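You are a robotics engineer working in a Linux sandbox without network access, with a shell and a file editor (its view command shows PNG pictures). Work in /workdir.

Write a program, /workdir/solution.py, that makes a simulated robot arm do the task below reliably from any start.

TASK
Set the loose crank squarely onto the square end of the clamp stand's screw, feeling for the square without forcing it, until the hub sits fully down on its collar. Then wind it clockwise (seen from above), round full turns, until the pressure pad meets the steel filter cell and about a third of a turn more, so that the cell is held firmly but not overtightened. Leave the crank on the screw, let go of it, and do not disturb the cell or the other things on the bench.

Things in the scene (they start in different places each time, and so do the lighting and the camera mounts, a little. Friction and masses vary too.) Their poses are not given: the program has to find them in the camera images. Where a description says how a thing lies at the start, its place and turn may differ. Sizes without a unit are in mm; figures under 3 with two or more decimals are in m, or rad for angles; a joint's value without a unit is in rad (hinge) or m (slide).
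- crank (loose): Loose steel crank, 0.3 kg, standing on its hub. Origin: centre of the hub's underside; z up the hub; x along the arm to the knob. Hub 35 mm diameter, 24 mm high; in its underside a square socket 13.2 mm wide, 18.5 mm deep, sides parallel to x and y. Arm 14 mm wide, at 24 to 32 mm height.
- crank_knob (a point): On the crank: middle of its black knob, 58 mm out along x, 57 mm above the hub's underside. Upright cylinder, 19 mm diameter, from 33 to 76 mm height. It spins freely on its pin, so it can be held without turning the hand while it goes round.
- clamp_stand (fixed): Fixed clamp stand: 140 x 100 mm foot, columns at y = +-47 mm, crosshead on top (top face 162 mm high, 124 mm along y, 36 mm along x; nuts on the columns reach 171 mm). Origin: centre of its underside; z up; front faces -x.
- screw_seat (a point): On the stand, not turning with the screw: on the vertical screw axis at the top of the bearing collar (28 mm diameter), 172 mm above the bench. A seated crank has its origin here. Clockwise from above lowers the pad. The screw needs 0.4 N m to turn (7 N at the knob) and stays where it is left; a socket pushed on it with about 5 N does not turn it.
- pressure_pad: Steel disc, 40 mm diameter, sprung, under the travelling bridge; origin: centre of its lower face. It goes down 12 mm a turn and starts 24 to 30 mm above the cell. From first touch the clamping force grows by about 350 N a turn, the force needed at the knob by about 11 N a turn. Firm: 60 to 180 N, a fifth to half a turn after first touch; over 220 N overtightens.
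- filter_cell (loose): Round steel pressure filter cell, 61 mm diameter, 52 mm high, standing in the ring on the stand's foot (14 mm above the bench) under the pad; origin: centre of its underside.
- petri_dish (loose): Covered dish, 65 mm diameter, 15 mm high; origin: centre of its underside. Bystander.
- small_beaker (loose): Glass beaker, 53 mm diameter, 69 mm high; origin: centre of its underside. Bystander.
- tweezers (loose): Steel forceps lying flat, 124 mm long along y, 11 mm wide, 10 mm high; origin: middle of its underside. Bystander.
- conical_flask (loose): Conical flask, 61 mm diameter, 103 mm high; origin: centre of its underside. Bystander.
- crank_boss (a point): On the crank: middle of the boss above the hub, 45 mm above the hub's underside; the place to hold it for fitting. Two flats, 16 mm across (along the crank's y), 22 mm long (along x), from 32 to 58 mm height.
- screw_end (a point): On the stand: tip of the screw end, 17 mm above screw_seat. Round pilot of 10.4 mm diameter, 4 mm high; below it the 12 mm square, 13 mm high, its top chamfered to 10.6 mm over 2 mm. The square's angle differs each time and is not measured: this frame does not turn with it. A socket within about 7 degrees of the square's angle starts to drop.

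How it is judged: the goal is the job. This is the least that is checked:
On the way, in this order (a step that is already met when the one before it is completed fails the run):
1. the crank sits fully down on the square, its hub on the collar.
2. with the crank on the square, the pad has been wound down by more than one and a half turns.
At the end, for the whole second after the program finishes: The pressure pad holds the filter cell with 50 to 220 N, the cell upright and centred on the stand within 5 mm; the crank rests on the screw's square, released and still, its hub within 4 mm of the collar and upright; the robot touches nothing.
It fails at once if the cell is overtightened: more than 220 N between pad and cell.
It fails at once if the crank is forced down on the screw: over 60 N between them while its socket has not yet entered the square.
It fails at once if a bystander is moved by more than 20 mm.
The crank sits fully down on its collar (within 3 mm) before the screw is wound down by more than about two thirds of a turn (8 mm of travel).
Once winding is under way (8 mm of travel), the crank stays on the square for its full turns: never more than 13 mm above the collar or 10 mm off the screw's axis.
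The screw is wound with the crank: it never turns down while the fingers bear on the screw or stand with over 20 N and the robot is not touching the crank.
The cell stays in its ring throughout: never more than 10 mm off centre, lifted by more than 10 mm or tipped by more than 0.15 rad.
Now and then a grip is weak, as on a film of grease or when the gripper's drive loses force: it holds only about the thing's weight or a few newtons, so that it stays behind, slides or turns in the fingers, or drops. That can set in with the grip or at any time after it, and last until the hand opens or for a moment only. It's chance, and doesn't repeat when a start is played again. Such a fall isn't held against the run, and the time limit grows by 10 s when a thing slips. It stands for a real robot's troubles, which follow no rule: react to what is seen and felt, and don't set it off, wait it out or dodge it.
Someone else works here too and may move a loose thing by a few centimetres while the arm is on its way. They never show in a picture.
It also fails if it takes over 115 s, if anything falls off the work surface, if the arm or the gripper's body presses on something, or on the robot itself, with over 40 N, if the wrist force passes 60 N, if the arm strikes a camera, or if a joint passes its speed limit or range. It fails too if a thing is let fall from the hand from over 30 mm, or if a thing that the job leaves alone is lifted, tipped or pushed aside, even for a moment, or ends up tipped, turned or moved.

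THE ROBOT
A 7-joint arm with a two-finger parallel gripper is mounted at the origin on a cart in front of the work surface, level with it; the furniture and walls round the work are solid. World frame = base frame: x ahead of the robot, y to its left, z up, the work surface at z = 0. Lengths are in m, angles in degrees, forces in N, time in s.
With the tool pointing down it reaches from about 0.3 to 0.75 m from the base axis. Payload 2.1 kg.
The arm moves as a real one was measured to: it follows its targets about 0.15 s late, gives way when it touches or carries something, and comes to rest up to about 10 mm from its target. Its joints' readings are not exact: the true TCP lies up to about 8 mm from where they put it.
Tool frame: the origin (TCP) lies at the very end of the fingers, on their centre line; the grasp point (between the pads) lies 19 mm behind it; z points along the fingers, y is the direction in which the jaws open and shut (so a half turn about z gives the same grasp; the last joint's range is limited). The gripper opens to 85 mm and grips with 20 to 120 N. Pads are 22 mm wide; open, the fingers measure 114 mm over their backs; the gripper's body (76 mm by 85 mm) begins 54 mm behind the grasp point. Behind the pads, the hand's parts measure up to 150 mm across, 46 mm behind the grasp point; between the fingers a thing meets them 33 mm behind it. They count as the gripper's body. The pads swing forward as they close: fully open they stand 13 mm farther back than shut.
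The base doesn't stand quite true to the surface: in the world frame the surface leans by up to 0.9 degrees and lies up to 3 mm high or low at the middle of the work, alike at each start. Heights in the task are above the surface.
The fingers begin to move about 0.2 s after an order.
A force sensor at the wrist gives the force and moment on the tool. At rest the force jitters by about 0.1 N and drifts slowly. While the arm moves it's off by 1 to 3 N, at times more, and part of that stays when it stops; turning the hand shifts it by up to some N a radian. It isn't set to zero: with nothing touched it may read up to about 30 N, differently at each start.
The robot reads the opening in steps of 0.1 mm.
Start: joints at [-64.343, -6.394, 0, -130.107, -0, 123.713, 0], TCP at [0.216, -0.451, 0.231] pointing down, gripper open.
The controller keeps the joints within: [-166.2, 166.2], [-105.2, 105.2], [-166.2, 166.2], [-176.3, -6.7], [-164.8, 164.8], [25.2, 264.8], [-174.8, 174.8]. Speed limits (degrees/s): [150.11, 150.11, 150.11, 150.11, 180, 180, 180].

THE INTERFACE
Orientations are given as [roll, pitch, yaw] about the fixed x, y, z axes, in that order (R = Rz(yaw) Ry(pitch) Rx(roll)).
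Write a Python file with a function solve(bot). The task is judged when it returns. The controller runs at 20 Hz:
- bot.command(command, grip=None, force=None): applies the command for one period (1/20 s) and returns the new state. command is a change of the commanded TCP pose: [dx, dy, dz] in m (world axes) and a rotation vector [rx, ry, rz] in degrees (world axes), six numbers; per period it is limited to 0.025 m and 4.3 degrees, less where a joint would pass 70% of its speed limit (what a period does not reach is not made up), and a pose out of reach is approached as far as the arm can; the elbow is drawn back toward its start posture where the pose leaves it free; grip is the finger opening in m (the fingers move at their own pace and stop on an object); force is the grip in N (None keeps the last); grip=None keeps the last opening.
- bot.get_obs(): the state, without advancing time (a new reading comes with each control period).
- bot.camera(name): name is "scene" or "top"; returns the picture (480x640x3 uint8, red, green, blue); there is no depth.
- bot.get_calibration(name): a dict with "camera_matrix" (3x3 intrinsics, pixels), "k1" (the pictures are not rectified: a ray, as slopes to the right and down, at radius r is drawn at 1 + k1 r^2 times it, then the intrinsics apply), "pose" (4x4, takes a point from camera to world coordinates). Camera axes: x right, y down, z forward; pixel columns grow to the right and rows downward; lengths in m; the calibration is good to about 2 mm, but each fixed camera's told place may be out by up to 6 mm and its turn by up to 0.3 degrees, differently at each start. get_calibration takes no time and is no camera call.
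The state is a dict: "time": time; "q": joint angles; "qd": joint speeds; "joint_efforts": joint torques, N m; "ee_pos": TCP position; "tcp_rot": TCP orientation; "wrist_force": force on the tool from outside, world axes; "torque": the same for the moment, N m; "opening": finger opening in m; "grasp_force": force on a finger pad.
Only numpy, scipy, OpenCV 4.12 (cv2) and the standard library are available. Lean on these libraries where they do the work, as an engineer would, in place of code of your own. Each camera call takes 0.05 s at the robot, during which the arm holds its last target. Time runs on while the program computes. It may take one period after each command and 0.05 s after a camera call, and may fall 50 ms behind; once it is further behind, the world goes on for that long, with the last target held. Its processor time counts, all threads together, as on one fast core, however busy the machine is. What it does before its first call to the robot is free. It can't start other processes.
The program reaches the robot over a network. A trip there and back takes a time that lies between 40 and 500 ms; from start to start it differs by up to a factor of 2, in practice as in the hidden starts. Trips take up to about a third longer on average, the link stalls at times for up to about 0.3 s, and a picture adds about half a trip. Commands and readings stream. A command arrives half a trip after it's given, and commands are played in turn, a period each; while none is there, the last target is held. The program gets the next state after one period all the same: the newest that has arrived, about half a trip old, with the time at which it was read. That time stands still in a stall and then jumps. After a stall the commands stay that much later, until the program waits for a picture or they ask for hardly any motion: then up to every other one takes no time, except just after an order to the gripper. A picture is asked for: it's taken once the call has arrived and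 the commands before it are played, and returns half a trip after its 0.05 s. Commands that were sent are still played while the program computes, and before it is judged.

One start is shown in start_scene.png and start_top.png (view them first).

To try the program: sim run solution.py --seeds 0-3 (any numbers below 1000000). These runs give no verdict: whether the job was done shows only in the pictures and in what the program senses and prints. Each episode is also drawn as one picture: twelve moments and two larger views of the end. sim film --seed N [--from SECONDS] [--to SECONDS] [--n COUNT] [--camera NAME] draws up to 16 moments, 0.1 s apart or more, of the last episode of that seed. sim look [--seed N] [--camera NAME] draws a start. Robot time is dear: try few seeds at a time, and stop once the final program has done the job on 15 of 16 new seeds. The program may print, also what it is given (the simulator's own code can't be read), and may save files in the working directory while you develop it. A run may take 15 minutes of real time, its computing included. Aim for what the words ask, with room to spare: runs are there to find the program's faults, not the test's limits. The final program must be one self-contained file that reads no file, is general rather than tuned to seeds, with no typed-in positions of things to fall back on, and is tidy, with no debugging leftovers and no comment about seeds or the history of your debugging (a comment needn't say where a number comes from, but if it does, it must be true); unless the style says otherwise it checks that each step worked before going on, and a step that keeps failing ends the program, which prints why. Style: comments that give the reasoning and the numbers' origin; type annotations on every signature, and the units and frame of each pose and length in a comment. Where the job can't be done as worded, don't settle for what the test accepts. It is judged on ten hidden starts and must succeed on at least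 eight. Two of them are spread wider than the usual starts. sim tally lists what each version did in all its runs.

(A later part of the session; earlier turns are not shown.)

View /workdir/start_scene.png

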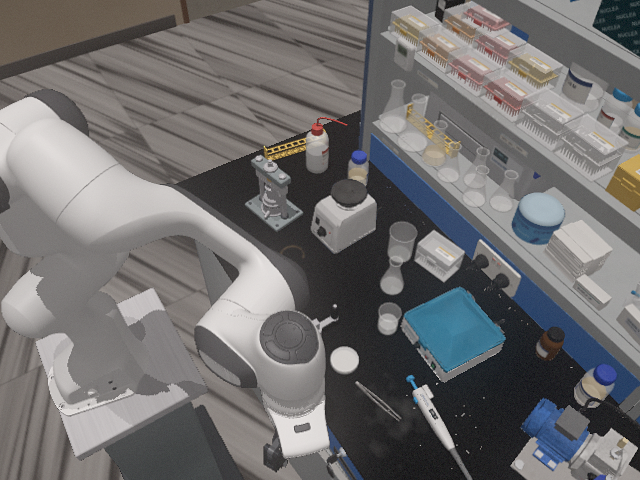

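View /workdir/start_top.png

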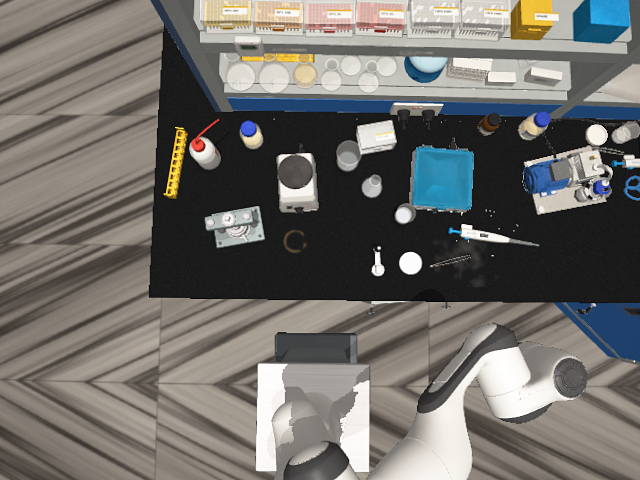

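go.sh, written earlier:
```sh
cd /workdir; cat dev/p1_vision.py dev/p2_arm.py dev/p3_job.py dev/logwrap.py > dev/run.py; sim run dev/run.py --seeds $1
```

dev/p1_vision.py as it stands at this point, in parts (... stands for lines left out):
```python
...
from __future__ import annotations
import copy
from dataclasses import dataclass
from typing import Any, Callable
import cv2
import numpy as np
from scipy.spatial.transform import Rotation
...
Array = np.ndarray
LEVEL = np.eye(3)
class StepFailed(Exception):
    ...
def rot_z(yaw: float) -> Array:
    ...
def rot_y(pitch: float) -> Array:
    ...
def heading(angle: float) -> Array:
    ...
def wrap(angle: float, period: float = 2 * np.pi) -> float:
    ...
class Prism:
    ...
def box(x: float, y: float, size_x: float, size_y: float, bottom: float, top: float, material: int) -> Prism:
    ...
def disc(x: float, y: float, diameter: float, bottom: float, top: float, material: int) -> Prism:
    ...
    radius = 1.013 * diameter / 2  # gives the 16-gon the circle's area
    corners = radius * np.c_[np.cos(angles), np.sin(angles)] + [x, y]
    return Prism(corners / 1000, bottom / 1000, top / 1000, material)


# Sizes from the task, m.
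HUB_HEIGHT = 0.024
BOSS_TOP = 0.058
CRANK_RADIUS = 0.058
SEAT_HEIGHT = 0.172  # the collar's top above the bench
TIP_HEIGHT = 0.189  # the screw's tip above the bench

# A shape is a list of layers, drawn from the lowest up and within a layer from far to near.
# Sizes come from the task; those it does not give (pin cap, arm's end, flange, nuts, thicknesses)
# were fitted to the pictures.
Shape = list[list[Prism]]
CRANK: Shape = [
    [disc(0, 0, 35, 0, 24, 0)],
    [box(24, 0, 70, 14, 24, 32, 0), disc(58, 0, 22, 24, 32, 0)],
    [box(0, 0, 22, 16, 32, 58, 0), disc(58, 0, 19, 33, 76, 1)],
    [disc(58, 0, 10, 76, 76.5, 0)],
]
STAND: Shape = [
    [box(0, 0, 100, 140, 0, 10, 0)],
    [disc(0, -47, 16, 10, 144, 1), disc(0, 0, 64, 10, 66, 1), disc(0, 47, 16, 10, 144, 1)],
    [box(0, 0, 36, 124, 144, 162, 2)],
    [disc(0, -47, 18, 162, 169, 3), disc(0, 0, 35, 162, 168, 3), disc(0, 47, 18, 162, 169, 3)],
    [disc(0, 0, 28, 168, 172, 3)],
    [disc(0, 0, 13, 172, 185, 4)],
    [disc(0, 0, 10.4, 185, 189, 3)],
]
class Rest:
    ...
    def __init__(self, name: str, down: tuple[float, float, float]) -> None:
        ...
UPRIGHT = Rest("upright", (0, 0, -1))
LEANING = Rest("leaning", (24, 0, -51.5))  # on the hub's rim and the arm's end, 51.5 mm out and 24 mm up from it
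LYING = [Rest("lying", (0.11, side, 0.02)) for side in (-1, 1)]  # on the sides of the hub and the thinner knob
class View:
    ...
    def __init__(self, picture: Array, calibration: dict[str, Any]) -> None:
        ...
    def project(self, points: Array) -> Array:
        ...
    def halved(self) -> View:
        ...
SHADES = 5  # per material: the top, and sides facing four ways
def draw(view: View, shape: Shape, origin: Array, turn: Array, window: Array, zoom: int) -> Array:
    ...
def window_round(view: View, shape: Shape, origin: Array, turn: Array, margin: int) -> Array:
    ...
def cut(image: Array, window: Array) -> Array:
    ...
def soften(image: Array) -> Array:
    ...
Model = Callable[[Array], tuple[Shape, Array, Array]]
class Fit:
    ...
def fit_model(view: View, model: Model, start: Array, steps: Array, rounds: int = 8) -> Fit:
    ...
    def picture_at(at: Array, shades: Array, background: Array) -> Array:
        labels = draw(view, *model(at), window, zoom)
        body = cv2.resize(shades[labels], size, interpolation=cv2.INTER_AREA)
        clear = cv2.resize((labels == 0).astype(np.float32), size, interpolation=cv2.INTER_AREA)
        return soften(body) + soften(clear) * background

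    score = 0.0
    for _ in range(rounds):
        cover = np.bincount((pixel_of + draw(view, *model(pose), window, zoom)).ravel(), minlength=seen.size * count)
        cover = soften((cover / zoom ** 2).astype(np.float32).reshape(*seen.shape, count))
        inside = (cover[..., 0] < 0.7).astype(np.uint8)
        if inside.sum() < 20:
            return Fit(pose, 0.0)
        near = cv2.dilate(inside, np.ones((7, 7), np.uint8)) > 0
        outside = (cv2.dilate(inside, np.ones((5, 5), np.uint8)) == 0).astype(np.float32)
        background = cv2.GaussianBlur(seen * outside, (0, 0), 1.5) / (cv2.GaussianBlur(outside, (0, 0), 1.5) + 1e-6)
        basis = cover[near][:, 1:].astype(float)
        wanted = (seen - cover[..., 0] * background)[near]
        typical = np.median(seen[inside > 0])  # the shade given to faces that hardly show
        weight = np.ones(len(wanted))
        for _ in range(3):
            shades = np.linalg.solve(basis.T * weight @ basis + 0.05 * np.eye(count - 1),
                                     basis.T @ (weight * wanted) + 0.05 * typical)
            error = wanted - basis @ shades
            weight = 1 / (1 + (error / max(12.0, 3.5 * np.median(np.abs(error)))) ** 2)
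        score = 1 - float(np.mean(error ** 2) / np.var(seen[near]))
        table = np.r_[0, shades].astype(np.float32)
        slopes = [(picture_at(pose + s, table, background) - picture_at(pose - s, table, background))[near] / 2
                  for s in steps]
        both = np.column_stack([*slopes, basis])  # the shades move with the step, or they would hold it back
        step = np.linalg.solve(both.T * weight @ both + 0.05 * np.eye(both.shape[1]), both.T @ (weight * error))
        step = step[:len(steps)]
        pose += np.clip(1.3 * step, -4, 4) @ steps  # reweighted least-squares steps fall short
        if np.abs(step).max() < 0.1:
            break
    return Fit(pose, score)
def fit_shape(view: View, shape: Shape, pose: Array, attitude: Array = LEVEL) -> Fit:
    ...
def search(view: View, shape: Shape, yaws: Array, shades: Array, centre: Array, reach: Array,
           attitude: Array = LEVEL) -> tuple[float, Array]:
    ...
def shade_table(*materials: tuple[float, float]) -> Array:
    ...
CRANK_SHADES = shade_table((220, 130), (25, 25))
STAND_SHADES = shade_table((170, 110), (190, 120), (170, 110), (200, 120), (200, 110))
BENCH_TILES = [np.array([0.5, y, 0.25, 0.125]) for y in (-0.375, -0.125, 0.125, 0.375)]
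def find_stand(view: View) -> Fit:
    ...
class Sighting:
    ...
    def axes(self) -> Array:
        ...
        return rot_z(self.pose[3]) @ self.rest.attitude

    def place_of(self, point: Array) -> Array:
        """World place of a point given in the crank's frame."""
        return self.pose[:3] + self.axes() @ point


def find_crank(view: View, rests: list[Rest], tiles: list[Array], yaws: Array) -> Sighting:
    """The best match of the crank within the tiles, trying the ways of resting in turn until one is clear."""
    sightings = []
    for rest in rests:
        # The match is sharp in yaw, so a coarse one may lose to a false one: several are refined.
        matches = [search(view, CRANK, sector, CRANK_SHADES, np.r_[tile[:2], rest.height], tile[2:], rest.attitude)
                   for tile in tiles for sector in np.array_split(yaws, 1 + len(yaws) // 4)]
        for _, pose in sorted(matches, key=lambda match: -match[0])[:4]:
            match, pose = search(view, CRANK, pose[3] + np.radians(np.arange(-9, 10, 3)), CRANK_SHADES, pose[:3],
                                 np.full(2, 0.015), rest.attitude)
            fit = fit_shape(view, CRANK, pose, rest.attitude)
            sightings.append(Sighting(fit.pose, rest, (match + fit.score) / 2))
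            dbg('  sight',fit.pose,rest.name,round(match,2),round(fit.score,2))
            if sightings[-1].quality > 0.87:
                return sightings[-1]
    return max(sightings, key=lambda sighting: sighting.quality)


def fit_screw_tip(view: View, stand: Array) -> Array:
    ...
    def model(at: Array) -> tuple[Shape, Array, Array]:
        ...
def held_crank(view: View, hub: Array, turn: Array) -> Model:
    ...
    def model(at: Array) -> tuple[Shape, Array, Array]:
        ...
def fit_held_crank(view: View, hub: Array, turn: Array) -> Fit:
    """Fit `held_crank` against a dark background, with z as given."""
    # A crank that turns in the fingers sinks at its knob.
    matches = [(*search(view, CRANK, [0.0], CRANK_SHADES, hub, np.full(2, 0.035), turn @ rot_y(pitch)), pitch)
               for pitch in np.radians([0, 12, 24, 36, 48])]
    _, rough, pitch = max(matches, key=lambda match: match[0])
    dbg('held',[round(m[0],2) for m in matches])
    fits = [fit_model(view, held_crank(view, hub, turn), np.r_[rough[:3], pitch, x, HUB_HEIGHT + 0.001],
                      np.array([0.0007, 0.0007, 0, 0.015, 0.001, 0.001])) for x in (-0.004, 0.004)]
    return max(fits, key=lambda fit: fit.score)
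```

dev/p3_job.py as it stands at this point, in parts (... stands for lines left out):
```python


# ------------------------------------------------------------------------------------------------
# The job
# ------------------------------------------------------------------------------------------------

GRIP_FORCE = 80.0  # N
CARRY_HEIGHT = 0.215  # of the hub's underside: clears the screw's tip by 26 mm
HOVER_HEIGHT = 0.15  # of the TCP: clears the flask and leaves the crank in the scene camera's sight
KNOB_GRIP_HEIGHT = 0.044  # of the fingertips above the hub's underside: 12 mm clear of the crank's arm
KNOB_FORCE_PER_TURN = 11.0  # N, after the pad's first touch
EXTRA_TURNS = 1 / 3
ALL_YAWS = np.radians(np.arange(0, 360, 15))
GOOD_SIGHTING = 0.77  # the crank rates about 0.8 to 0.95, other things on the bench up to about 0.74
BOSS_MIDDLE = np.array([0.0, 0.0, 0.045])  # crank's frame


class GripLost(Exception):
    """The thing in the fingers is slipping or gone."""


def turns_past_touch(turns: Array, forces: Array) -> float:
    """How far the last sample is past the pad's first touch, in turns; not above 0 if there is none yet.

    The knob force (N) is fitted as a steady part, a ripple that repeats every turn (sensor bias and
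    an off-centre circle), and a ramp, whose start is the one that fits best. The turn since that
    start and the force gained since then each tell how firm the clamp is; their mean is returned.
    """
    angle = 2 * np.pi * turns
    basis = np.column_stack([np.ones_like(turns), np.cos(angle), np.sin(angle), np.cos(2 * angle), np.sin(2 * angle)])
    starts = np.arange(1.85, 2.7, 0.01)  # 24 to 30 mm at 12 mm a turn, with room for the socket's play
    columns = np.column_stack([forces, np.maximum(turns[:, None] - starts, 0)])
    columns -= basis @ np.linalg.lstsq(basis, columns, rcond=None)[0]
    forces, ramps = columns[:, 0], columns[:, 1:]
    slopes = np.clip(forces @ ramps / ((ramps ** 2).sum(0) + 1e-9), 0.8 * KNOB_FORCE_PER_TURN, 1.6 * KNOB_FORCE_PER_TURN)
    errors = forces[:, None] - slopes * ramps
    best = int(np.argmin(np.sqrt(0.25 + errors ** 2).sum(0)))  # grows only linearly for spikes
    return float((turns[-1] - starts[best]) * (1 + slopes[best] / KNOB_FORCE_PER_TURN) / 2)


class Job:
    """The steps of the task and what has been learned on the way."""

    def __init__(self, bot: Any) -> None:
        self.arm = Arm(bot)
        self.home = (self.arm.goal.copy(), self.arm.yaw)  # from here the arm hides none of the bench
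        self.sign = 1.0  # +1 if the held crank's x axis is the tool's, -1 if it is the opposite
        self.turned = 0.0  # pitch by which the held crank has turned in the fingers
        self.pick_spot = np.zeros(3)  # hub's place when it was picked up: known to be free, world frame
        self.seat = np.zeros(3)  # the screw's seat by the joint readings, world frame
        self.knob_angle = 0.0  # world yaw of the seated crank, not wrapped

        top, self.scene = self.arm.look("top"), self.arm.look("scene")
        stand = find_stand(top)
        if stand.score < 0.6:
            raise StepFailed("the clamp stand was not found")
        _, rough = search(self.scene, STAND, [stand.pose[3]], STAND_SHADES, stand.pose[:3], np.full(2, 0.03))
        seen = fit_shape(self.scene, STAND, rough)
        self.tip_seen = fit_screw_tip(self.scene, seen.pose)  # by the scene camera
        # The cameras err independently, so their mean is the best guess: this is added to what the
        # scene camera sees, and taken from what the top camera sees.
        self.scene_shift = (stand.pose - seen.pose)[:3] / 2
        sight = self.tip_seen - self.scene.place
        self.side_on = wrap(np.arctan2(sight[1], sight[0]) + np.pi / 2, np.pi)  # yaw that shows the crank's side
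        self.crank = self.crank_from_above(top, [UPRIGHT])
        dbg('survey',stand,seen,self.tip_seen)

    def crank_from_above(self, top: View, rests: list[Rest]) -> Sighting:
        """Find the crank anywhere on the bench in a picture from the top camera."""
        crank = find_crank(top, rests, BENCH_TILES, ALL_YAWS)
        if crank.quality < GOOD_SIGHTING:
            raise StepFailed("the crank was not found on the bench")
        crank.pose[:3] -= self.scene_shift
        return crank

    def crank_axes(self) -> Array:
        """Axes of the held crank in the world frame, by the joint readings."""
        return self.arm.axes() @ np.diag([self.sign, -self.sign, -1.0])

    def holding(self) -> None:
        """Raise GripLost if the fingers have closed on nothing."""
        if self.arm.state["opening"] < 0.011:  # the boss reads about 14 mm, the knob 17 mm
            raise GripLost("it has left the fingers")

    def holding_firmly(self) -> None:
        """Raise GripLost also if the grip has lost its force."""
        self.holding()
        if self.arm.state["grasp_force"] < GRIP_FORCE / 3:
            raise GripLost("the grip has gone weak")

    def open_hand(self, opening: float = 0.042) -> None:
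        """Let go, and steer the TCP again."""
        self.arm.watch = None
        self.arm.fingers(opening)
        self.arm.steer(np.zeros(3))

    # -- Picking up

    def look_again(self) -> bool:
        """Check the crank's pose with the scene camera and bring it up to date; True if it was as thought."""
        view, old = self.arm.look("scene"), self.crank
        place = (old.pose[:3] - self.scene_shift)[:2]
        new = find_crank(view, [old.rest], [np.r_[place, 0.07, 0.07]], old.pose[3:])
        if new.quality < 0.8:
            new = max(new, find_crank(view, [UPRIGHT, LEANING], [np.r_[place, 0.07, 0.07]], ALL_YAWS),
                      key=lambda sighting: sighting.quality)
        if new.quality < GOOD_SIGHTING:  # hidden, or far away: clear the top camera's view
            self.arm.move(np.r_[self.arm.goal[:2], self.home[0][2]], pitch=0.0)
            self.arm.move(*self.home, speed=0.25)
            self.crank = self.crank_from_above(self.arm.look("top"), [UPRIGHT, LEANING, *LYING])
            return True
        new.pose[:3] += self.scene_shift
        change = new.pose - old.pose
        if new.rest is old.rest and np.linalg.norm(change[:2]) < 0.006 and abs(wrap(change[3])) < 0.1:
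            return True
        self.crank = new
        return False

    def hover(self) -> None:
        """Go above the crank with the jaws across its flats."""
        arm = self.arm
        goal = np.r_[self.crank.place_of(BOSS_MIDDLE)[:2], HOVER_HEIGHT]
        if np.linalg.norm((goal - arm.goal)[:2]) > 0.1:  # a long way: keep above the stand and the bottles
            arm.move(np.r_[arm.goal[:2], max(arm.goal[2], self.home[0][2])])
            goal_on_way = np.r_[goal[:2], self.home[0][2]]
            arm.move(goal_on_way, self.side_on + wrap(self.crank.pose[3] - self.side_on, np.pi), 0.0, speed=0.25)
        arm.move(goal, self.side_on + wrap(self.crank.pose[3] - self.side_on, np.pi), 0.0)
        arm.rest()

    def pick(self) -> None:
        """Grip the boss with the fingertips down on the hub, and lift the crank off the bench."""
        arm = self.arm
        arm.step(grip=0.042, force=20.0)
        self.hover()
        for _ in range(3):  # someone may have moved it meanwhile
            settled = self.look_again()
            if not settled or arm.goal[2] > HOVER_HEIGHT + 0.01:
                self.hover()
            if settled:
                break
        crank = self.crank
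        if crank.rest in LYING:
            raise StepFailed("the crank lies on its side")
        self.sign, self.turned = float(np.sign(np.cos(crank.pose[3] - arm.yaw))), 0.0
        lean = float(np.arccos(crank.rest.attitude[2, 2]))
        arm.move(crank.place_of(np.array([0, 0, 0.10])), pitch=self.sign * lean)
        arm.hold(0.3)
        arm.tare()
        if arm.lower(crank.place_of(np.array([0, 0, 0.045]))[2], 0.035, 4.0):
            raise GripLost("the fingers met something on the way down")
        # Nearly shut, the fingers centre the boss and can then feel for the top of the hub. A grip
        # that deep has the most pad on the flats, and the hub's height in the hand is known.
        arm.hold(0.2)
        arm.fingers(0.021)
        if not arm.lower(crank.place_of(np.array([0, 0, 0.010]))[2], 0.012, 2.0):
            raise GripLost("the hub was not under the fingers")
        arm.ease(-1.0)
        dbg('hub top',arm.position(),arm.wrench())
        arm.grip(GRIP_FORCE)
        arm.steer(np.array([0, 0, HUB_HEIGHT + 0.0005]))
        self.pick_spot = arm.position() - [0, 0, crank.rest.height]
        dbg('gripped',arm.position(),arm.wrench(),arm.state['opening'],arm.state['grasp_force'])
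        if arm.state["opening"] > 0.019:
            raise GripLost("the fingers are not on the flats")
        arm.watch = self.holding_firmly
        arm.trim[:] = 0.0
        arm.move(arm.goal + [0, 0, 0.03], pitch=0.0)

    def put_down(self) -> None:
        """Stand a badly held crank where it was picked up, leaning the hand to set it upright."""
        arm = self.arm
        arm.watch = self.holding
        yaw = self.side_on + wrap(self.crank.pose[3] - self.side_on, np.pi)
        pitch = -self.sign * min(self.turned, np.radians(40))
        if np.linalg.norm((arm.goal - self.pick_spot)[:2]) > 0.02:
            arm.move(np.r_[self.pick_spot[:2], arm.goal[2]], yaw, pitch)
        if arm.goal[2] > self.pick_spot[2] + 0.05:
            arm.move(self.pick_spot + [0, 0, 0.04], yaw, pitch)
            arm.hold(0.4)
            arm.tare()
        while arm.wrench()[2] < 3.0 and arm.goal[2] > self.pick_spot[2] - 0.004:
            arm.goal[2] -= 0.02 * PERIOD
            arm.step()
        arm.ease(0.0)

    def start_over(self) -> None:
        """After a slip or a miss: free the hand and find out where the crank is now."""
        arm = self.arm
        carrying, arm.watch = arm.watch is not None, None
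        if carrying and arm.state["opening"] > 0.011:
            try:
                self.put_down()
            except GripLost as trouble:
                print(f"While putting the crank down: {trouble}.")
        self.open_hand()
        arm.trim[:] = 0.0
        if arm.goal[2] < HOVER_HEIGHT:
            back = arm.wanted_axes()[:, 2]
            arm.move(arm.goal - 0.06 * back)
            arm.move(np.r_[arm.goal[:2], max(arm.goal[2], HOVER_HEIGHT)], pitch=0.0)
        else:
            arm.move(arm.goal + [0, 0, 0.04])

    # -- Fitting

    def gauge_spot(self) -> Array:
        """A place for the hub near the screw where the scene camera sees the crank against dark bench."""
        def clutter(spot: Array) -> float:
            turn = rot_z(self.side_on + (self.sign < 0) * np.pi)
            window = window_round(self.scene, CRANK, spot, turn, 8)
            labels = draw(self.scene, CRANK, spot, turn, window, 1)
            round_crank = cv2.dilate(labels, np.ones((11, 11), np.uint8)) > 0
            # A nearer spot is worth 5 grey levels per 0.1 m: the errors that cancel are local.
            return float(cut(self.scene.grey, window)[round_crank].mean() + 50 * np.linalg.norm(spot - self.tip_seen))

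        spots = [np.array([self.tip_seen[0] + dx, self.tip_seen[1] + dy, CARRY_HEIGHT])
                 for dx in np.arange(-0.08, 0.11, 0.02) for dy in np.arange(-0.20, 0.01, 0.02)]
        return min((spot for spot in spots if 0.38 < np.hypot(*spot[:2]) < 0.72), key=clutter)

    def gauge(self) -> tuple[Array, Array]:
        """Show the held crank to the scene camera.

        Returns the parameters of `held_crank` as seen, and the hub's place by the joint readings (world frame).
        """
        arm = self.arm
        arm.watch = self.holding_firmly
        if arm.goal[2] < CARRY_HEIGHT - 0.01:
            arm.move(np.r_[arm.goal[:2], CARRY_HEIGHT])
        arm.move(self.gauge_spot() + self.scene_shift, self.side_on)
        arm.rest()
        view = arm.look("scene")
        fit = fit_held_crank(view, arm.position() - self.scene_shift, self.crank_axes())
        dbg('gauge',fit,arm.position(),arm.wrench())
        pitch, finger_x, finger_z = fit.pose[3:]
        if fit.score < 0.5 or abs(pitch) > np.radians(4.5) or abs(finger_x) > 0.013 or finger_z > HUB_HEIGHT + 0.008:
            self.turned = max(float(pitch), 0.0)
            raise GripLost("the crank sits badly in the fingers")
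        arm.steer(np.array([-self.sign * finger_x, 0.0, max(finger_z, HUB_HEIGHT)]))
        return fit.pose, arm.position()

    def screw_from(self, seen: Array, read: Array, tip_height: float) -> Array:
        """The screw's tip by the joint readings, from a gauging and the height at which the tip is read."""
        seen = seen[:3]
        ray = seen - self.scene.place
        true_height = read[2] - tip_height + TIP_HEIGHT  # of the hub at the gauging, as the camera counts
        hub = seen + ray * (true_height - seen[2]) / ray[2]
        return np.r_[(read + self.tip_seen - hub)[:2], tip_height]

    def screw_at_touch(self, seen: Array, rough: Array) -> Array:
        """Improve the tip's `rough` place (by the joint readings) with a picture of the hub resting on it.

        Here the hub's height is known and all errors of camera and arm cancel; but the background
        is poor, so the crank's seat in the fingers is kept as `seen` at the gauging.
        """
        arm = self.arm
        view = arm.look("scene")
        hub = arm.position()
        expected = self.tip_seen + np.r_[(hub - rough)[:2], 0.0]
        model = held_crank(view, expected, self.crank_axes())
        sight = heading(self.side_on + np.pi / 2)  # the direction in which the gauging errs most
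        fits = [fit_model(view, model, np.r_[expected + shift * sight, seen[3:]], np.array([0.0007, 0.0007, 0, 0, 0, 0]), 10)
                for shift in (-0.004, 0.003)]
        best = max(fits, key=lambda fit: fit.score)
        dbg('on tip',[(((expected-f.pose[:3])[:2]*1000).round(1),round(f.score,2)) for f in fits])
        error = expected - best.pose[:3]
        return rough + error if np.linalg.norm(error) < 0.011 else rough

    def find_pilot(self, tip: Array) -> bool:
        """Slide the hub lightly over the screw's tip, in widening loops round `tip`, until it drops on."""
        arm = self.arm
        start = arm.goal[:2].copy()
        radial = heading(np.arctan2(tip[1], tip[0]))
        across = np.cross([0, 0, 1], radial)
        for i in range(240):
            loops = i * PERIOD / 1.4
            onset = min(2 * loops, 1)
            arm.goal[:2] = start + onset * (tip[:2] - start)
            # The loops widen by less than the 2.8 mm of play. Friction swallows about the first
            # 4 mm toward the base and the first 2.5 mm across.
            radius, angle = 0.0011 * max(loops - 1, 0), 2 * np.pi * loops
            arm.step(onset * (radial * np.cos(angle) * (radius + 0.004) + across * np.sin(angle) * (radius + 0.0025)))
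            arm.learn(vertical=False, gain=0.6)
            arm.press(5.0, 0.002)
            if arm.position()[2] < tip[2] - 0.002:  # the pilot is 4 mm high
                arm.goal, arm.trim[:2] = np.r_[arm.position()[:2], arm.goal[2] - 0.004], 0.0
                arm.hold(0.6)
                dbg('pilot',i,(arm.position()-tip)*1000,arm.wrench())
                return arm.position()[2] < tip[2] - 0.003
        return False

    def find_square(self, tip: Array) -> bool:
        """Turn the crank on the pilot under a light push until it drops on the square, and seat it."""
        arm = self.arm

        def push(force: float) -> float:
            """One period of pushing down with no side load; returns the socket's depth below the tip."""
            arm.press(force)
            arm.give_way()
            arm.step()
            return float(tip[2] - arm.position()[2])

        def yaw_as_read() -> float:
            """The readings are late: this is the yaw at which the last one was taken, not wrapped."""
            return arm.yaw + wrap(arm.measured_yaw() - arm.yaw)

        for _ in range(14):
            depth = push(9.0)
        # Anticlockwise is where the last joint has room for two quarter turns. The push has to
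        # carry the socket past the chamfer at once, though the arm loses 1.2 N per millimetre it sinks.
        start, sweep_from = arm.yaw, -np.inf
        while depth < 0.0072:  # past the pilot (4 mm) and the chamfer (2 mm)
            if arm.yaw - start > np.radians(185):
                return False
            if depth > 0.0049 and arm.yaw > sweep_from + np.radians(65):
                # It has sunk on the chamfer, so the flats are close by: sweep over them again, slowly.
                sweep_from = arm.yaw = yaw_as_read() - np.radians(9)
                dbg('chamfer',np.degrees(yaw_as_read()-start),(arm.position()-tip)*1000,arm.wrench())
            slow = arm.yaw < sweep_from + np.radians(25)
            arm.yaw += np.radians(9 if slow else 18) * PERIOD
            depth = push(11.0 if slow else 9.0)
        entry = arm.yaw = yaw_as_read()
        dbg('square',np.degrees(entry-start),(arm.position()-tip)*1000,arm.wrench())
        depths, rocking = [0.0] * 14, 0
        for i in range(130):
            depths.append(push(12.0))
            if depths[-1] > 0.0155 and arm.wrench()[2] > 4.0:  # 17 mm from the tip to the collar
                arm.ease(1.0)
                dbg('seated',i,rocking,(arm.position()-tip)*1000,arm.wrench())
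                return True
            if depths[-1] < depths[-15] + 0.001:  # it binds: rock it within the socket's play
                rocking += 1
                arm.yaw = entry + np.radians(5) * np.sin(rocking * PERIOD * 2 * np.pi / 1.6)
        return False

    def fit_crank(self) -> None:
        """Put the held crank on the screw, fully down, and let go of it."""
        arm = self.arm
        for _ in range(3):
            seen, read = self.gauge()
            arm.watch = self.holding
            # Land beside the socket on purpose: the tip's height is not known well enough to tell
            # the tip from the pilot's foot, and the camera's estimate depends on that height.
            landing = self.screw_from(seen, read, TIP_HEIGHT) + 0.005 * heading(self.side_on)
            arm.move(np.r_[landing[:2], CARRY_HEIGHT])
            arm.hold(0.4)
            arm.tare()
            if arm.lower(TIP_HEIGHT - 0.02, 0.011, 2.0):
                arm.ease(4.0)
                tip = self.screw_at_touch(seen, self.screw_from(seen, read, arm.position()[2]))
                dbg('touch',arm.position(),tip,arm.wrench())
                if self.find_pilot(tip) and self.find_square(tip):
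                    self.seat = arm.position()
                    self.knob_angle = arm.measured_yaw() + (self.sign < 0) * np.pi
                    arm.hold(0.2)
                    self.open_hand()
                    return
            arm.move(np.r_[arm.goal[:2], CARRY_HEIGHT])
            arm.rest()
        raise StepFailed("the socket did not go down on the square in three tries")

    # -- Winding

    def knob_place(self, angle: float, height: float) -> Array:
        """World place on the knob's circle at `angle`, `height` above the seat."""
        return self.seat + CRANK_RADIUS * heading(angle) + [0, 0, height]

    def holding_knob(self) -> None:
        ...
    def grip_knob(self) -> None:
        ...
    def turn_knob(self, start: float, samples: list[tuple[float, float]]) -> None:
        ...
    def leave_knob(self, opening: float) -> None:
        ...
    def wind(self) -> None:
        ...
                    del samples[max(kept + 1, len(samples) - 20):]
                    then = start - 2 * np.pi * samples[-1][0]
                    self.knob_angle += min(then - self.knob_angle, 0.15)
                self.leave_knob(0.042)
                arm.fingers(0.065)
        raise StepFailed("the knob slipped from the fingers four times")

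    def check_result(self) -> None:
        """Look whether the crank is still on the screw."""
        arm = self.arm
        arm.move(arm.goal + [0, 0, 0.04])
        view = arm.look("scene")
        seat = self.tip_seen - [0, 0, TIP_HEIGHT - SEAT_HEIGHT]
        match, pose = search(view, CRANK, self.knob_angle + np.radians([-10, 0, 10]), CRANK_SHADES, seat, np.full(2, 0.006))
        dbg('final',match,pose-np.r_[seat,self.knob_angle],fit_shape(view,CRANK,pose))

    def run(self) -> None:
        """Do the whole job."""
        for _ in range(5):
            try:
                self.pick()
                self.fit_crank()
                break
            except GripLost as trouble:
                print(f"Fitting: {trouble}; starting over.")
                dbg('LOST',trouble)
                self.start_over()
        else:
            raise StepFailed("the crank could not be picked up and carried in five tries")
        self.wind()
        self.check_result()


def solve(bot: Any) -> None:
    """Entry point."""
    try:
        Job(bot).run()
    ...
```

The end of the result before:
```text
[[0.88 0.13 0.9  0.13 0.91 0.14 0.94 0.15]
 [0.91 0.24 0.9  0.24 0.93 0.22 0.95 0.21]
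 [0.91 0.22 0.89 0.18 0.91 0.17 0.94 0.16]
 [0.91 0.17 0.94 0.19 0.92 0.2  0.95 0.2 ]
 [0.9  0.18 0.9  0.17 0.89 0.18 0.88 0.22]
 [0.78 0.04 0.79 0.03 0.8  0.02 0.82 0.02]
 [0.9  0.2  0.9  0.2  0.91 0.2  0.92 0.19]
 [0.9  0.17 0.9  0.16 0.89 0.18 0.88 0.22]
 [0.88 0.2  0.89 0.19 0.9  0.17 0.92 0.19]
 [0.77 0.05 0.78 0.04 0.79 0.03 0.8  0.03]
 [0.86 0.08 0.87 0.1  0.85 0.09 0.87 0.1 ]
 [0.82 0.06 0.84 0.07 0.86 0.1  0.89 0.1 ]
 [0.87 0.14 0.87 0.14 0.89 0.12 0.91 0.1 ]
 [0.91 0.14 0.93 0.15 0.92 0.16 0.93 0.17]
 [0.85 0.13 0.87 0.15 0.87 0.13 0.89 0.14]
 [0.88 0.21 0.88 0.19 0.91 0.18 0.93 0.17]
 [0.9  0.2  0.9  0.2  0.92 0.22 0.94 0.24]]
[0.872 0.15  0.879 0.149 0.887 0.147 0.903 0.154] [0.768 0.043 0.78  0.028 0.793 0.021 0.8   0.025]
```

```bash
cd /workdir; python3 - <<'E'
s=open('dev/p1_vision.py').read()
s=s.replace('''    # A crank that turns in the fingers sinks at its knob.
    matches = [(*search(view, CRANK, [0.0], CRANK_SHADES, hub, np.full(2, 0.035), turn @ rot_y(pitch)), pitch)
               for pitch in np.radians([0, 12, 24, 36, 48])]
''','''    matches = []
    for pitch in np.radians([0, 12, 24, 36, 48]):  # a crank that turns in the fingers, about its boss, sinks at its knob
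        origin = hub + turn @ (BOSS_MIDDLE - rot_y(pitch) @ BOSS_MIDDLE)
        matches.append((*search(view, CRANK, [0.0], CRANK_SHADES, origin, np.full(2, 0.022), turn @ rot_y(pitch)), pitch))
''')
s=s.replace("BOSS_TOP = 0.058\n","BOSS_MIDDLE = np.array([0.0, 0.0, 0.045])  # crank's frame\n")
s=s.replace('''def find_crank(view: View, rests: list[Rest], tiles: list[Array], yaws: Array) -> Sighting:''','''def find_crank(view: View, rests: list[Rest], tiles: list[Array], yaws: Array = np.radians(np.arange(0, 360, 15))) -> Sighting:''')
open('dev/p1_vision.py','w').write(s)

s=open('dev/p3_job.py').read()
s=s.replace("ALL_YAWS = np.radians(np.arange(0, 360, 15))\n","").replace(", ALL_YAWS","").replace("BOSS_MIDDLE = np.array([0.0, 0.0, 0.045])  # crank's frame\n","")
s=s.replace("CARRY_HEIGHT = 0.215  # of the hub's underside: clears the screw's tip by 26 mm","CARRY_HEIGHT = 0.214  # of the hub's underside above the bench: clears the screw's tip by 20 mm after 5 mm of sag")
a=s.index("    def look_again(");b=s.index("    def pick(")
s=s[:a]+'''    def follow_crank(self) -> bool:
        """Bring the crank's pose up to date with the scene camera; False if that camera cannot find it."""
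        view, old = self.arm.look("scene"), self.crank
        patch = [np.r_[(old.pose[:3] - self.scene_shift)[:2], 0.07, 0.07]]
        new = find_crank(view, [old.rest], patch, old.pose[3:])
        # Where it is expected a poorer match will do; the hand shades it.
        expected = np.linalg.norm(new.pose[:2] - patch[0][:2]) < 0.012 and abs(wrap(new.pose[3] - old.pose[3])) < 0.12
        if new.quality < (0.70 if expected else 0.79):
            new = max(new, find_crank(view, [UPRIGHT, LEANING], patch), key=lambda sighting: sighting.quality)
            if new.quality < GOOD_SIGHTING:
                return False
        new.pose[:3] += self.scene_shift
        self.crank = new
        return True

    def hover(self, height: float) -> None:
        """Go above the crank, with the TCP at `height` and the jaws across its flats."""
        arm = self.arm
        place = self.crank.place_of(BOSS_MIDDLE)[:2]
        yaw = self.side_on + wrap(self.crank.pose[3] - self.side_on, np.pi)
        if np.linalg.norm(place - arm.goal[:2]) > 0.1:  # a long way: keep above the stand and the bottles
            arm.move(np.r_[arm.goal[:2], max(arm.goal[2], TRAVEL_HEIGHT)], pitch=0.0)
            arm.move(np.r_[place, TRAVEL_HEIGHT], yaw, speed=0.25)
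        arm.move(np.r_[place, height], yaw, 0.0)

    def approach_crank(self) -> None:
        """Get above the crank, and look again there: someone may have moved it meanwhile."""
        arm = self.arm
        for _ in range(3):
            self.hover(HOVER_HEIGHT)
            arm.hold(0.4)
            if not self.follow_crank():  # hidden or far away: clear the top camera's view and ask that one
                arm.move(np.r_[arm.goal[:2], TRAVEL_HEIGHT])
                arm.move(*self.home, speed=0.25)
                self.crank = self.crank_from_above(arm.look("top"), [UPRIGHT, LEANING, *LYING])
                self.hover(HOVER_HEIGHT)
                return
            if np.linalg.norm((self.crank.place_of(BOSS_MIDDLE) - arm.goal)[:2]) < 0.012:
                self.hover(HOVER_HEIGHT - 0.01) if abs(wrap(self.crank.pose[3] - arm.yaw, np.pi)) > 0.1 else None
                return
        raise StepFailed("the crank does not stay in one place")

'''+s[b:]
s=s.replace('''                self.hover(HOVER_HEIGHT - 0.01) if abs(wrap(self.crank.pose[3] - arm.yaw, np.pi)) > 0.1 else None
''','').replace('''- arm.goal)[:2]) < 0.012:
                return''','''- arm.goal)[:2]) < 0.012 \\
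                    and abs(wrap(self.crank.pose[3] - arm.yaw, np.pi)) < 0.12:
                return''')
s=s.replace("def hover(self, height: float)","def hover(self)").replace("self.hover(HOVER_HEIGHT)","self.hover()").replace("np.r_[place, height]","np.r_[place, HOVER_HEIGHT]").replace("Go above the crank, with the TCP at `height` and the jaws","Go above the crank, with the jaws")
a=s.index("        self.hover()\n        for _ in range(3):  # someone");b=s.index("        crank = self.crank\n")
s=s[:a]+"        self.approach_crank()\n"+s[b:]
s=s.replace("HOVER_HEIGHT = 0.15","TRAVEL_HEIGHT = 0.23  # of the TCP of the empty hand: clears the stand\nHOVER_HEIGHT = 0.15")
s=s.replace("arm.move(crank.place_of(np.array([0, 0, 0.10])), pitch=self.sign * lean)","arm.move(crank.place_of(np.array([0, 0, 0.10])), arm.yaw + wrap(crank.pose[3] - arm.yaw, np.pi), self.sign * lean)")
s=s.replace('''        self.pick_spot = np.zeros(3)  # hub's place when it was picked up: known to be free, world frame''','''        # Where the hub stood, by the joint readings (world frame): free, and its z is the bench's.
        self.pick_spot = np.zeros(3)''')
s=s.replace('''        arm.ease(0.0)

    def start_over''','''        arm.ease(0.0)
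        self.crank = Sighting(np.r_[self.pick_spot[:2], 0.0, yaw + (self.sign < 0) * np.pi], UPRIGHT, 0.0)

    def start_over''')
a=s.index("    def gauge_spot(");b=s.index("    def find_pilot(")
s=s[:a]+'''    def gauge_spot(self) -> Array:
        """A place for the hub (world frame, by the scene camera) where the crank shows against bare bench."""
        view, turn = self.scene, rot_z(self.side_on + (self.sign < 0) * np.pi)
        window = window_round(view, CRANK, self.tip_seen, turn, 7)
        outline = cv2.dilate((draw(view, CRANK, self.tip_seen, turn, window, 1) > 0).astype(np.float32), np.ones((13, 13)))
        anchor = np.round(view.project(self.tip_seen)).astype(int) - window[:2]
        clutter = cv2.filter2D(np.minimum(view.grey, 110), -1, outline / outline.sum(), anchor=tuple(anchor.tolist()))
        offsets = np.mgrid[-0.25:0.05:0.01, -0.36:-0.04:0.01].reshape(2, -1).T  # on the crank's side of the stand
        spots = np.c_[self.tip_seen[:2] + offsets, np.full(len(offsets), CARRY_HEIGHT)]
        spots = spots[(spots[:, 0] > 0.38) & (np.hypot(spots[:, 0], spots[:, 1]) < 0.66)]  # within easy reach
        columns, rows = np.round(view.project(spots)).astype(int).T
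        # The errors that are to cancel are local, so 0.1 m nearer the screw is worth 2 grey levels.
        return spots[np.argmin(clutter[rows, columns] + 20 * np.linalg.norm(spots - self.tip_seen, axis=1))]

    def gauge(self) -> tuple[Array, Array]:
        """Show the held crank to the scene camera.

        Returns the parameters of `held_crank` as seen, and a rough place of the screw's tip by the
        joint readings (world frame).
        """
        arm = self.arm
        arm.watch = self.holding_firmly
        seen_to_read = self.scene_shift + [0, 0, self.pick_spot[2]]
        spot = self.gauge_spot() + seen_to_read
        arm.move(np.r_[arm.goal[:2], spot[2]])
        arm.move(spot, self.side_on)
        arm.rest()
        fit = fit_held_crank(arm.look("scene"), arm.position() - seen_to_read, self.crank_axes())
        dbg('gauge',fit,arm.position(),arm.wrench())
        pitch, finger_x, finger_z = fit.pose[3:]
        if fit.score < 0.45 or abs(pitch) > np.radians(4.5) or abs(finger_x) > 0.014 or finger_z > HUB_HEIGHT + 0.008:
            self.turned = max(float(pitch), 0.0)
            raise GripLost("the crank sits badly in the fingers")
        tip = arm.position() + self.tip_seen - fit.pose[:3]
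        arm.steer(np.array([-self.sign * finger_x, 0.0, arm.point[2]]))
        return fit.pose, tip + arm.axes()[:, 0] * (arm.point[0] - steered)

    def land(self, seen: Array, rough: Array) -> Array | None:
        """Rest the hub's underside on the screw's tip; returns the tip by the joint readings (world frame).

        The hub lands beside the socket on purpose, for only then is its height known to be the tip's.
        In a picture of that, all errors of camera and arm cancel. The background is poor there, so
        the crank's seat in the fingers is kept as `seen` at the gauging.
        """
        arm = self.arm
        aside, sight = heading(self.side_on), heading(self.side_on + np.pi / 2)
        for _ in range(2):
            arm.move(np.r_[(rough + 0.007 * aside)[:2], self.pick_spot[2] + CARRY_HEIGHT])
            arm.hold(0.5)
            arm.tare()
            if not arm.lower(rough[2] - 0.028, 0.012, 2.0):
                return None
            arm.ease(4.0)
            view, hub = arm.look("scene"), arm.position()
            expected = self.tip_seen + np.r_[(hub - rough)[:2], 0.0]
            model = held_crank(view, expected, self.crank_axes())
            fits = [fit_model(view, model, np.r_[expected + shift * sight, seen[3:]], np.array([0.0007, 0.0007, 0, 0, 0, 0]), 10)
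                    for shift in (-0.005, 0.003)]  # the gauging errs most along the line of sight
            offset = max(fits, key=lambda fit: fit.score).pose[:3] - self.tip_seen
            dbg('touch',hub,hub-offset,offset*1000,(hub-offset-rough)*1000,[(((expected-f.pose[:3])[:2]*1000).round(1),round(f.score,2)) for f in fits])
            if offset @ aside > 0.003 and hub[2] > rough[2] - 0.009:
                return hub - offset
            rough = rough + aside * ((hub - offset - rough) @ aside)  # it may have dropped in: land again
            arm.move(np.r_[arm.goal[:2], self.pick_spot[2] + CARRY_HEIGHT])
        return None

'''+s[b:]
s=s.replace('''        tip = arm.position() + self.tip_seen - fit.pose[:3]
        arm.steer(np.array([-self.sign * finger_x, 0.0, arm.point[2]]))
        return fit.pose, tip + arm.axes()[:, 0] * (arm.point[0] - steered)''','''        arm.steer(np.array([-self.sign * finger_x, 0.0, arm.point[2]]))
        return fit.pose, arm.position() + self.tip_seen - fit.pose[:3]''')
a=s.index("        for _ in range(3):\n            seen, read");b=s.index("    # -- Winding")
s=s[:a]+'''        for _ in range(3):
            seen, rough = self.gauge()
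            arm.watch = self.holding  # over the stand a weak grip is no reason to stop: the fingertips push on the hub
            tip = self.land(seen, rough)
            if tip is not None and self.find_pilot(tip) and self.find_square(tip):
                self.seat = arm.position()
                self.knob_angle = arm.measured_yaw() + (self.sign < 0) * np.pi
                arm.hold(0.2)
                self.open_hand()
                return
            arm.move(np.r_[arm.goal[:2], self.pick_spot[2] + CARRY_HEIGHT])
            arm.rest()
            arm.trim[:] = 0.0
        raise StepFailed("the socket did not go down on the square in three tries")

'''+s[b:]
s=s.replace('''        for i in range(130):
            depths.append(push(12.0))
            if depths[-1] > 0.0155 and arm.wrench()[2] > 4.0:  # 17 mm from the tip to the collar
''','''        for i in range(170):
            depths.append(push(min(12.0 + 0.1 * rocking, 20.0)))
            # It is 17 mm from the tip to the collar; a little less counts if rocking gains nothing.
            if depths[-1] > (0.0162 if rocking < 40 else 0.0152) and arm.wrench()[2] > 4.0:
''')
a=s.index("    def check_result(");b=s.index("    def run(")
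s=s[:a]+s[b:]
s=s.replace('''        self.wind()
        self.check_result()
''','''        self.wind()
        self.arm.rest()
        dbg('end',self.arm.wrench(5))
        # The hand has the pose it had when the force was last zeroed, so a crank caught in it (3 N) would show.
        if self.arm.state["opening"] < 0.03 or self.arm.wrench(5)[2] < -2.0:
            raise StepFailed("the hand has not come free of the crank")
        print("The crank is on the screw and the cell is clamped.")
''').replace("The hand has the pose it had when the force was last zeroed","The hand has not turned since the force was last zeroed")
open('dev/p3_job.py','w').write(s)
E
cat > dev/show.sh <<'E'
grep -v -E "sight|survey|held|hub top|gripped|at knob| knob |relaxed|drawn|printed" $1 | sed 's/Fit(pose=array//' | cut -c1-${2:-190}
E
bash dev/go.sh 7,4,11,12,14,20 > data/out2.txt 2>&1; bash dev/show.sh data/out2.txt
```

```text
seed 7: ran (63.12 s, 3.07 s of it while the program computed)
  peaks (forces smoothed over 0.04 s; joint_speed as a share of its limit): {'wrist_N': 12.2, 'joint_speed': 0.51}
    19.2 gauge ([ 0.4139,  0.1091,  0.2094, -0.0052, -0.0037,  0.0259]), score=0.8202315117718268) [0.4224 0.1059 0.2216] [ 0.7267 -0.0061 -2.4118  0.0621 -0.1856 -0.0898]
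    24.8 touch [0.6241 0.3009 0.198 ] [0.6214 0.3107 0.198 ] [ 2.6992 -9.8432  0.    ] [ 2.9328  6.722  -3.2945] [(array([2.9, 6.7]), 0.71), (array([2.9, 6.7]), 0.71)]
    26.6 pilot 22 [ 0.0965 -0.7196 -4.4151] [-1.0573  0.5299  7.6682  0.3451  0.2254  0.0073]
    29.8 chamfer 35.44572494023599 [-0.3117 -0.5421 -4.9041] [-0.2553 -1.1814  7.7271 -0.1577 -0.1334  0.0287]
    32.1 square 41.78314641563495 [ 0.0676 -0.1949 -8.5393] [ 0.5808  0.5964  5.841   0.2977 -0.4327  0.0229]
    33.2 seated 16 0 [  0.4287   0.1803 -16.8562] [-0.0508  0.8798  7.2184  0.3599 -0.187   0.0589]
    58.1 wound 2.3860127440695265 0.31981656729038366 11.936936264806654 [0.6218 0.3109 0.1811] 3.403210093183279 [ 1.1032 -6.4865  0.8109 -0.1226  0.0065 -0.0543]
    61.6 end [ 0.0556 -0.0115 -0.126  -0.0408  0.0094 -0.0061]
    The crank is on the screw and the cell is clamped.
    /workdir/data/r234681_203.pkl
seed 4: ran (60.62 s, 3.2 s of it while the program computed)
  peaks (forces smoothed over 0.04 s; joint_speed as a share of its limit): {'wrist_N': 12.0, 'joint_speed': 0.53}
    19.0 gauge ([ 0.3805,  0.1674,  0.2113,  0.0193, -0.0022,  0.0242]), score=0.7988076997718029) [0.3881 0.165  0.2223] [-1.4376 -0.8568 -2.3874  0.0125 -0.0291  0.0719]
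    24.0 touch [0.5334 0.2166 0.198 ] [0.5292 0.2235 0.198 ] [ 4.1459 -6.9416  0.    ] [ 2.3298  3.3447 -2.0887] [(array([2.2, 3.4]), 0.64), (array([2.3, 3.3]), 0.64)]
    26.5 pilot 37 [-0.0095  2.0754 -3.6227] [-0.9829  0.464   7.0599  0.1472  0.2188 -0.0013]
    29.0 chamfer 23.602252171226986 [-1.0417  1.7359 -5.102 ] [ 0.8072 -0.0085  5.0767 -0.0516 -0.156  -0.0299]
    29.1 square 24.991058164436893 [-1.7967  1.6371 -7.2587] [ 1.3583  1.8003  0.9693  0.5169 -0.2819 -0.0252]
    31.3 seated 36 4 [ -1.4486   2.5739 -16.8102] [ 0.8427 -0.5326  9.1125 -0.1891 -0.0937 -0.038 ]
    56.0 wound 2.349365675458 0.31852817582859666 11.440884228740225 [0.5278 0.2261 0.1811] 0.04491379514086136 [-7.3    -1.2086 -2.6777  0.014   0.2644 -0.0382]
    59.1 end [ 0.0376  0.1076 -0.0262 -0.0126 -0.002  -0.0056]
    The crank is on the screw and the cell is clamped.
    /workdir/data/r234679_851.pkl
seed 11: ran (57.53 s, 3.11 s of it while the program computed)
  peaks (forces smoothed over 0.04 s; joint_speed as a share of its limit): {'wrist_N': 12.65, 'joint_speed': 0.4}
    18.4 gauge ([ 0.4328,  0.0667,  0.2081, -0.0002, -0.0015,  0.0252]), score=0.7740259052644044) [0.4447 0.0682 0.22  ] [ 1.0816  0.1477 -2.4152  0.0386  0.0952  0.1015]
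    24.5 touch [0.4201 0.3491 0.197 ] [0.4137 0.3575 0.197 ] [ 6.3939 -8.4351  0.    ] [ 2.2925  7.6    -3.8945] [(array([2.3, 7.7]), 0.81), (array([2.3, 7.6]), 0.81)]
    27.0 pilot 37 [-0.0181  1.3395 -9.7994] [ 1.6334  0.999  -0.0069  0.4268 -0.5603  0.0088]
    27.6 square 0.00374482400950178 [  0.0105   1.3501 -10.799 ] [ 1.3529  0.5799  0.386   0.4463 -0.4421  0.0085]
    28.8 seated 15 0 [  0.1848   1.5528 -16.7059] [-0.48   -0.364   5.2369 -0.0401  0.067  -0.0051]
    52.7 wound 2.2970812209922107 0.32120558728987353 12.116092082024943 [0.4138 0.3591 0.1803] 2.8421642114450263 [-5.1394  3.7284 -4.3084  0.0317  0.0399  0.0395]
    56.0 end [ 0.0372  0.1797 -0.0091 -0.0445 -0.0011  0.0016]
    The crank is on the screw and the cell is clamped.
    /workdir/data/r234679_569.pkl
seed 12: ran (60.23 s, 2.98 s of it while the program computed)
  peaks (forces smoothed over 0.04 s; joint_speed as a share of its limit): {'wrist_N': 12.27, 'joint_speed': 0.44}
    18.0 gauge ([0.4916, 0.0423, 0.2105, 0.026 , 0.0017, 0.0226]), score=0.6067910367449333) [0.4956 0.0425 0.2231] [-0.8469 -0.1745 -2.3263  0.0345  0.0325  0.2819]
    23.6 touch [0.5277 0.282  0.1978] [0.5215 0.293  0.1978] [  6.1364 -11.0091   0.    ] [ 2.7596  7.2306 -3.7902] [(array([2.8, 7.2]), 0.67), (array([2.8, 7.2]), 0.67)]
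    26.4 pilot 42 [-0.5462  1.6548 -4.3754] [-1.0769  0.7579  7.2426  0.4061  0.3057  0.0064]
    28.6 chamfer 16.364725273622312 [ 0.1781  1.6878 -4.9185] [ 0.9646 -1.5725  7.8404 -0.2804 -0.3054 -0.0993]
    28.9 square 22.54152061573307 [-0.3907  2.296  -8.3058] [ 1.9347  2.4356  1.2298  0.8299 -0.6342 -0.1241]
    30.8 seated 29 0 [ -0.1726   2.9371 -16.831 ] [ 0.2188 -0.7743  6.0152 -0.1698 -0.1044 -0.1288]
    55.4 wound 2.335340146263598 0.31894219014267716 11.34243169288305 [0.5214 0.2959 0.1809] -0.022126110242473466 [ 3.0554  9.1416 -2.3862 -0.4775  0.2194  0.0091]
    58.7 end [-0.0674  0.1012  0.0482  0.0032  0.0029 -0.0089]
    The crank is on the screw and the cell is clamped.
    /workdir/data/r234679_290.pkl
seed 14: ran (65.61 s, 3.14 s of it while the program computed)
  peaks (forces smoothed over 0.04 s; joint_speed as a share of its limit): {'wrist_N': 13.2, 'joint_speed': 0.34}
    19.0 gauge ([ 0.3913,  0.1658,  0.2078, -0.0259, -0.0043,  0.0245]), score=0.8499252204596318) [0.3916 0.1612 0.2172] [ 0.2826 -0.6523 -2.4211  0.0515  0.0728 -0.1347]
    24.4 touch [0.5937 0.2833 0.198 ] [0.5904 0.288  0.198 ] [ 3.2862 -4.704   0.    ] [-0.1205  0.7233 -0.4698] [(array([0.4, 1.8]), 0.67), (array([-0.1,  0.7]), 0.69)]
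    26.2 pilot 22 [ 2.5917  0.5441 -4.3814] [-1.034   0.7885  8.3885  0.2739  0.1987 -0.0048]
    28.4 chamfer 17.168324707773827 [ 2.4405  1.179  -4.9047] [-0.4264 -0.5062  8.4098 -0.1129 -0.0523 -0.0336]
    31.7 square 29.83821357161692 [ 2.6435  1.2755 -8.969 ] [ 1.5942  1.0844  4.3904  0.2253 -0.6129  0.0322]
    34.4 seated 44 19 [  2.7412   1.4211 -17.028 ] [-0.4581 -0.2327 10.7244 -0.1222  0.0663  0.3646]
    60.6 wound 2.5235870052317733 0.3186925048360252 10.653465694009226 [0.5931 0.2894 0.1809] 0.05156958531406497 [ 4.9303  3.6397 -2.1069 -0.0412  0.0765 -0.1224]
    64.0 end [ 0.0833 -0.0161 -0.0829 -0.0109  0.0108  0.0083]
    The crank is on the screw and the cell is clamped.
    /workdir/data/r234794_470.pkl
seed 20: ran (63.18 s, 3.26 s of it while the program computed)
  peaks (forces smoothed over 0.04 s; joint_speed as a share of its limit): {'wrist_N': 11.75, 'joint_speed': 0.41}; upsets: ['crank was moved 26 mm at 5.4 s']
    19.0 gauge ([ 0.44  , -0.0271,  0.2081, -0.0331, -0.0063,  0.0256]), score=0.8747696939813436) [ 0.4487 -0.0294  0.2184] [-1.9872 -0.4365 -2.1517 -0.0448  0.0598  0.2337]
    25.0 touch [0.4281 0.3104 0.1971] [0.4212 0.3177 0.1971] [ 6.8718 -7.351   0.    ] [ 1.0834  6.085  -2.3494] [(array([1.1, 6.1]), 0.81), (array([1.1, 6.1]), 0.82)]
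    26.5 pilot 17 [-0.0445 -1.4092 -4.3936] [ 0.2867 -0.7748  7.5818 -0.139   0.0035  0.0055]
    31.6 chamfer 69.95564035564303 [ 1.1008 -2.2809 -5.7383] [ 1.8994  0.5804  2.6396  0.7993 -0.493  -0.0826]
    31.9 square 74.47676242208485 [ 1.1345 -2.0147 -7.8098] [ 2.4509  0.4001  1.0429  0.8708 -0.6307 -0.1076]
    33.1 seated 16 0 [  0.7611  -0.9478 -16.4931] [ 0.3684 -1.9343  5.5865 -0.0907 -0.0008 -0.0791]
    58.5 wound 2.456136911810386 0.3186967261117993 11.587595796028834 [0.4219 0.3168 0.1806] 4.096541318456231 [ 7.3766 -4.4549  1.5798 -0.0865 -0.0443  0.0665]
    61.7 end [-0.0944  0.0822 -0.1955 -0.047   0.0085 -0.005 ]
    The crank is on the screw and the cell is clamped.
    /workdir/data/r234789_812.pkl
6 run
```

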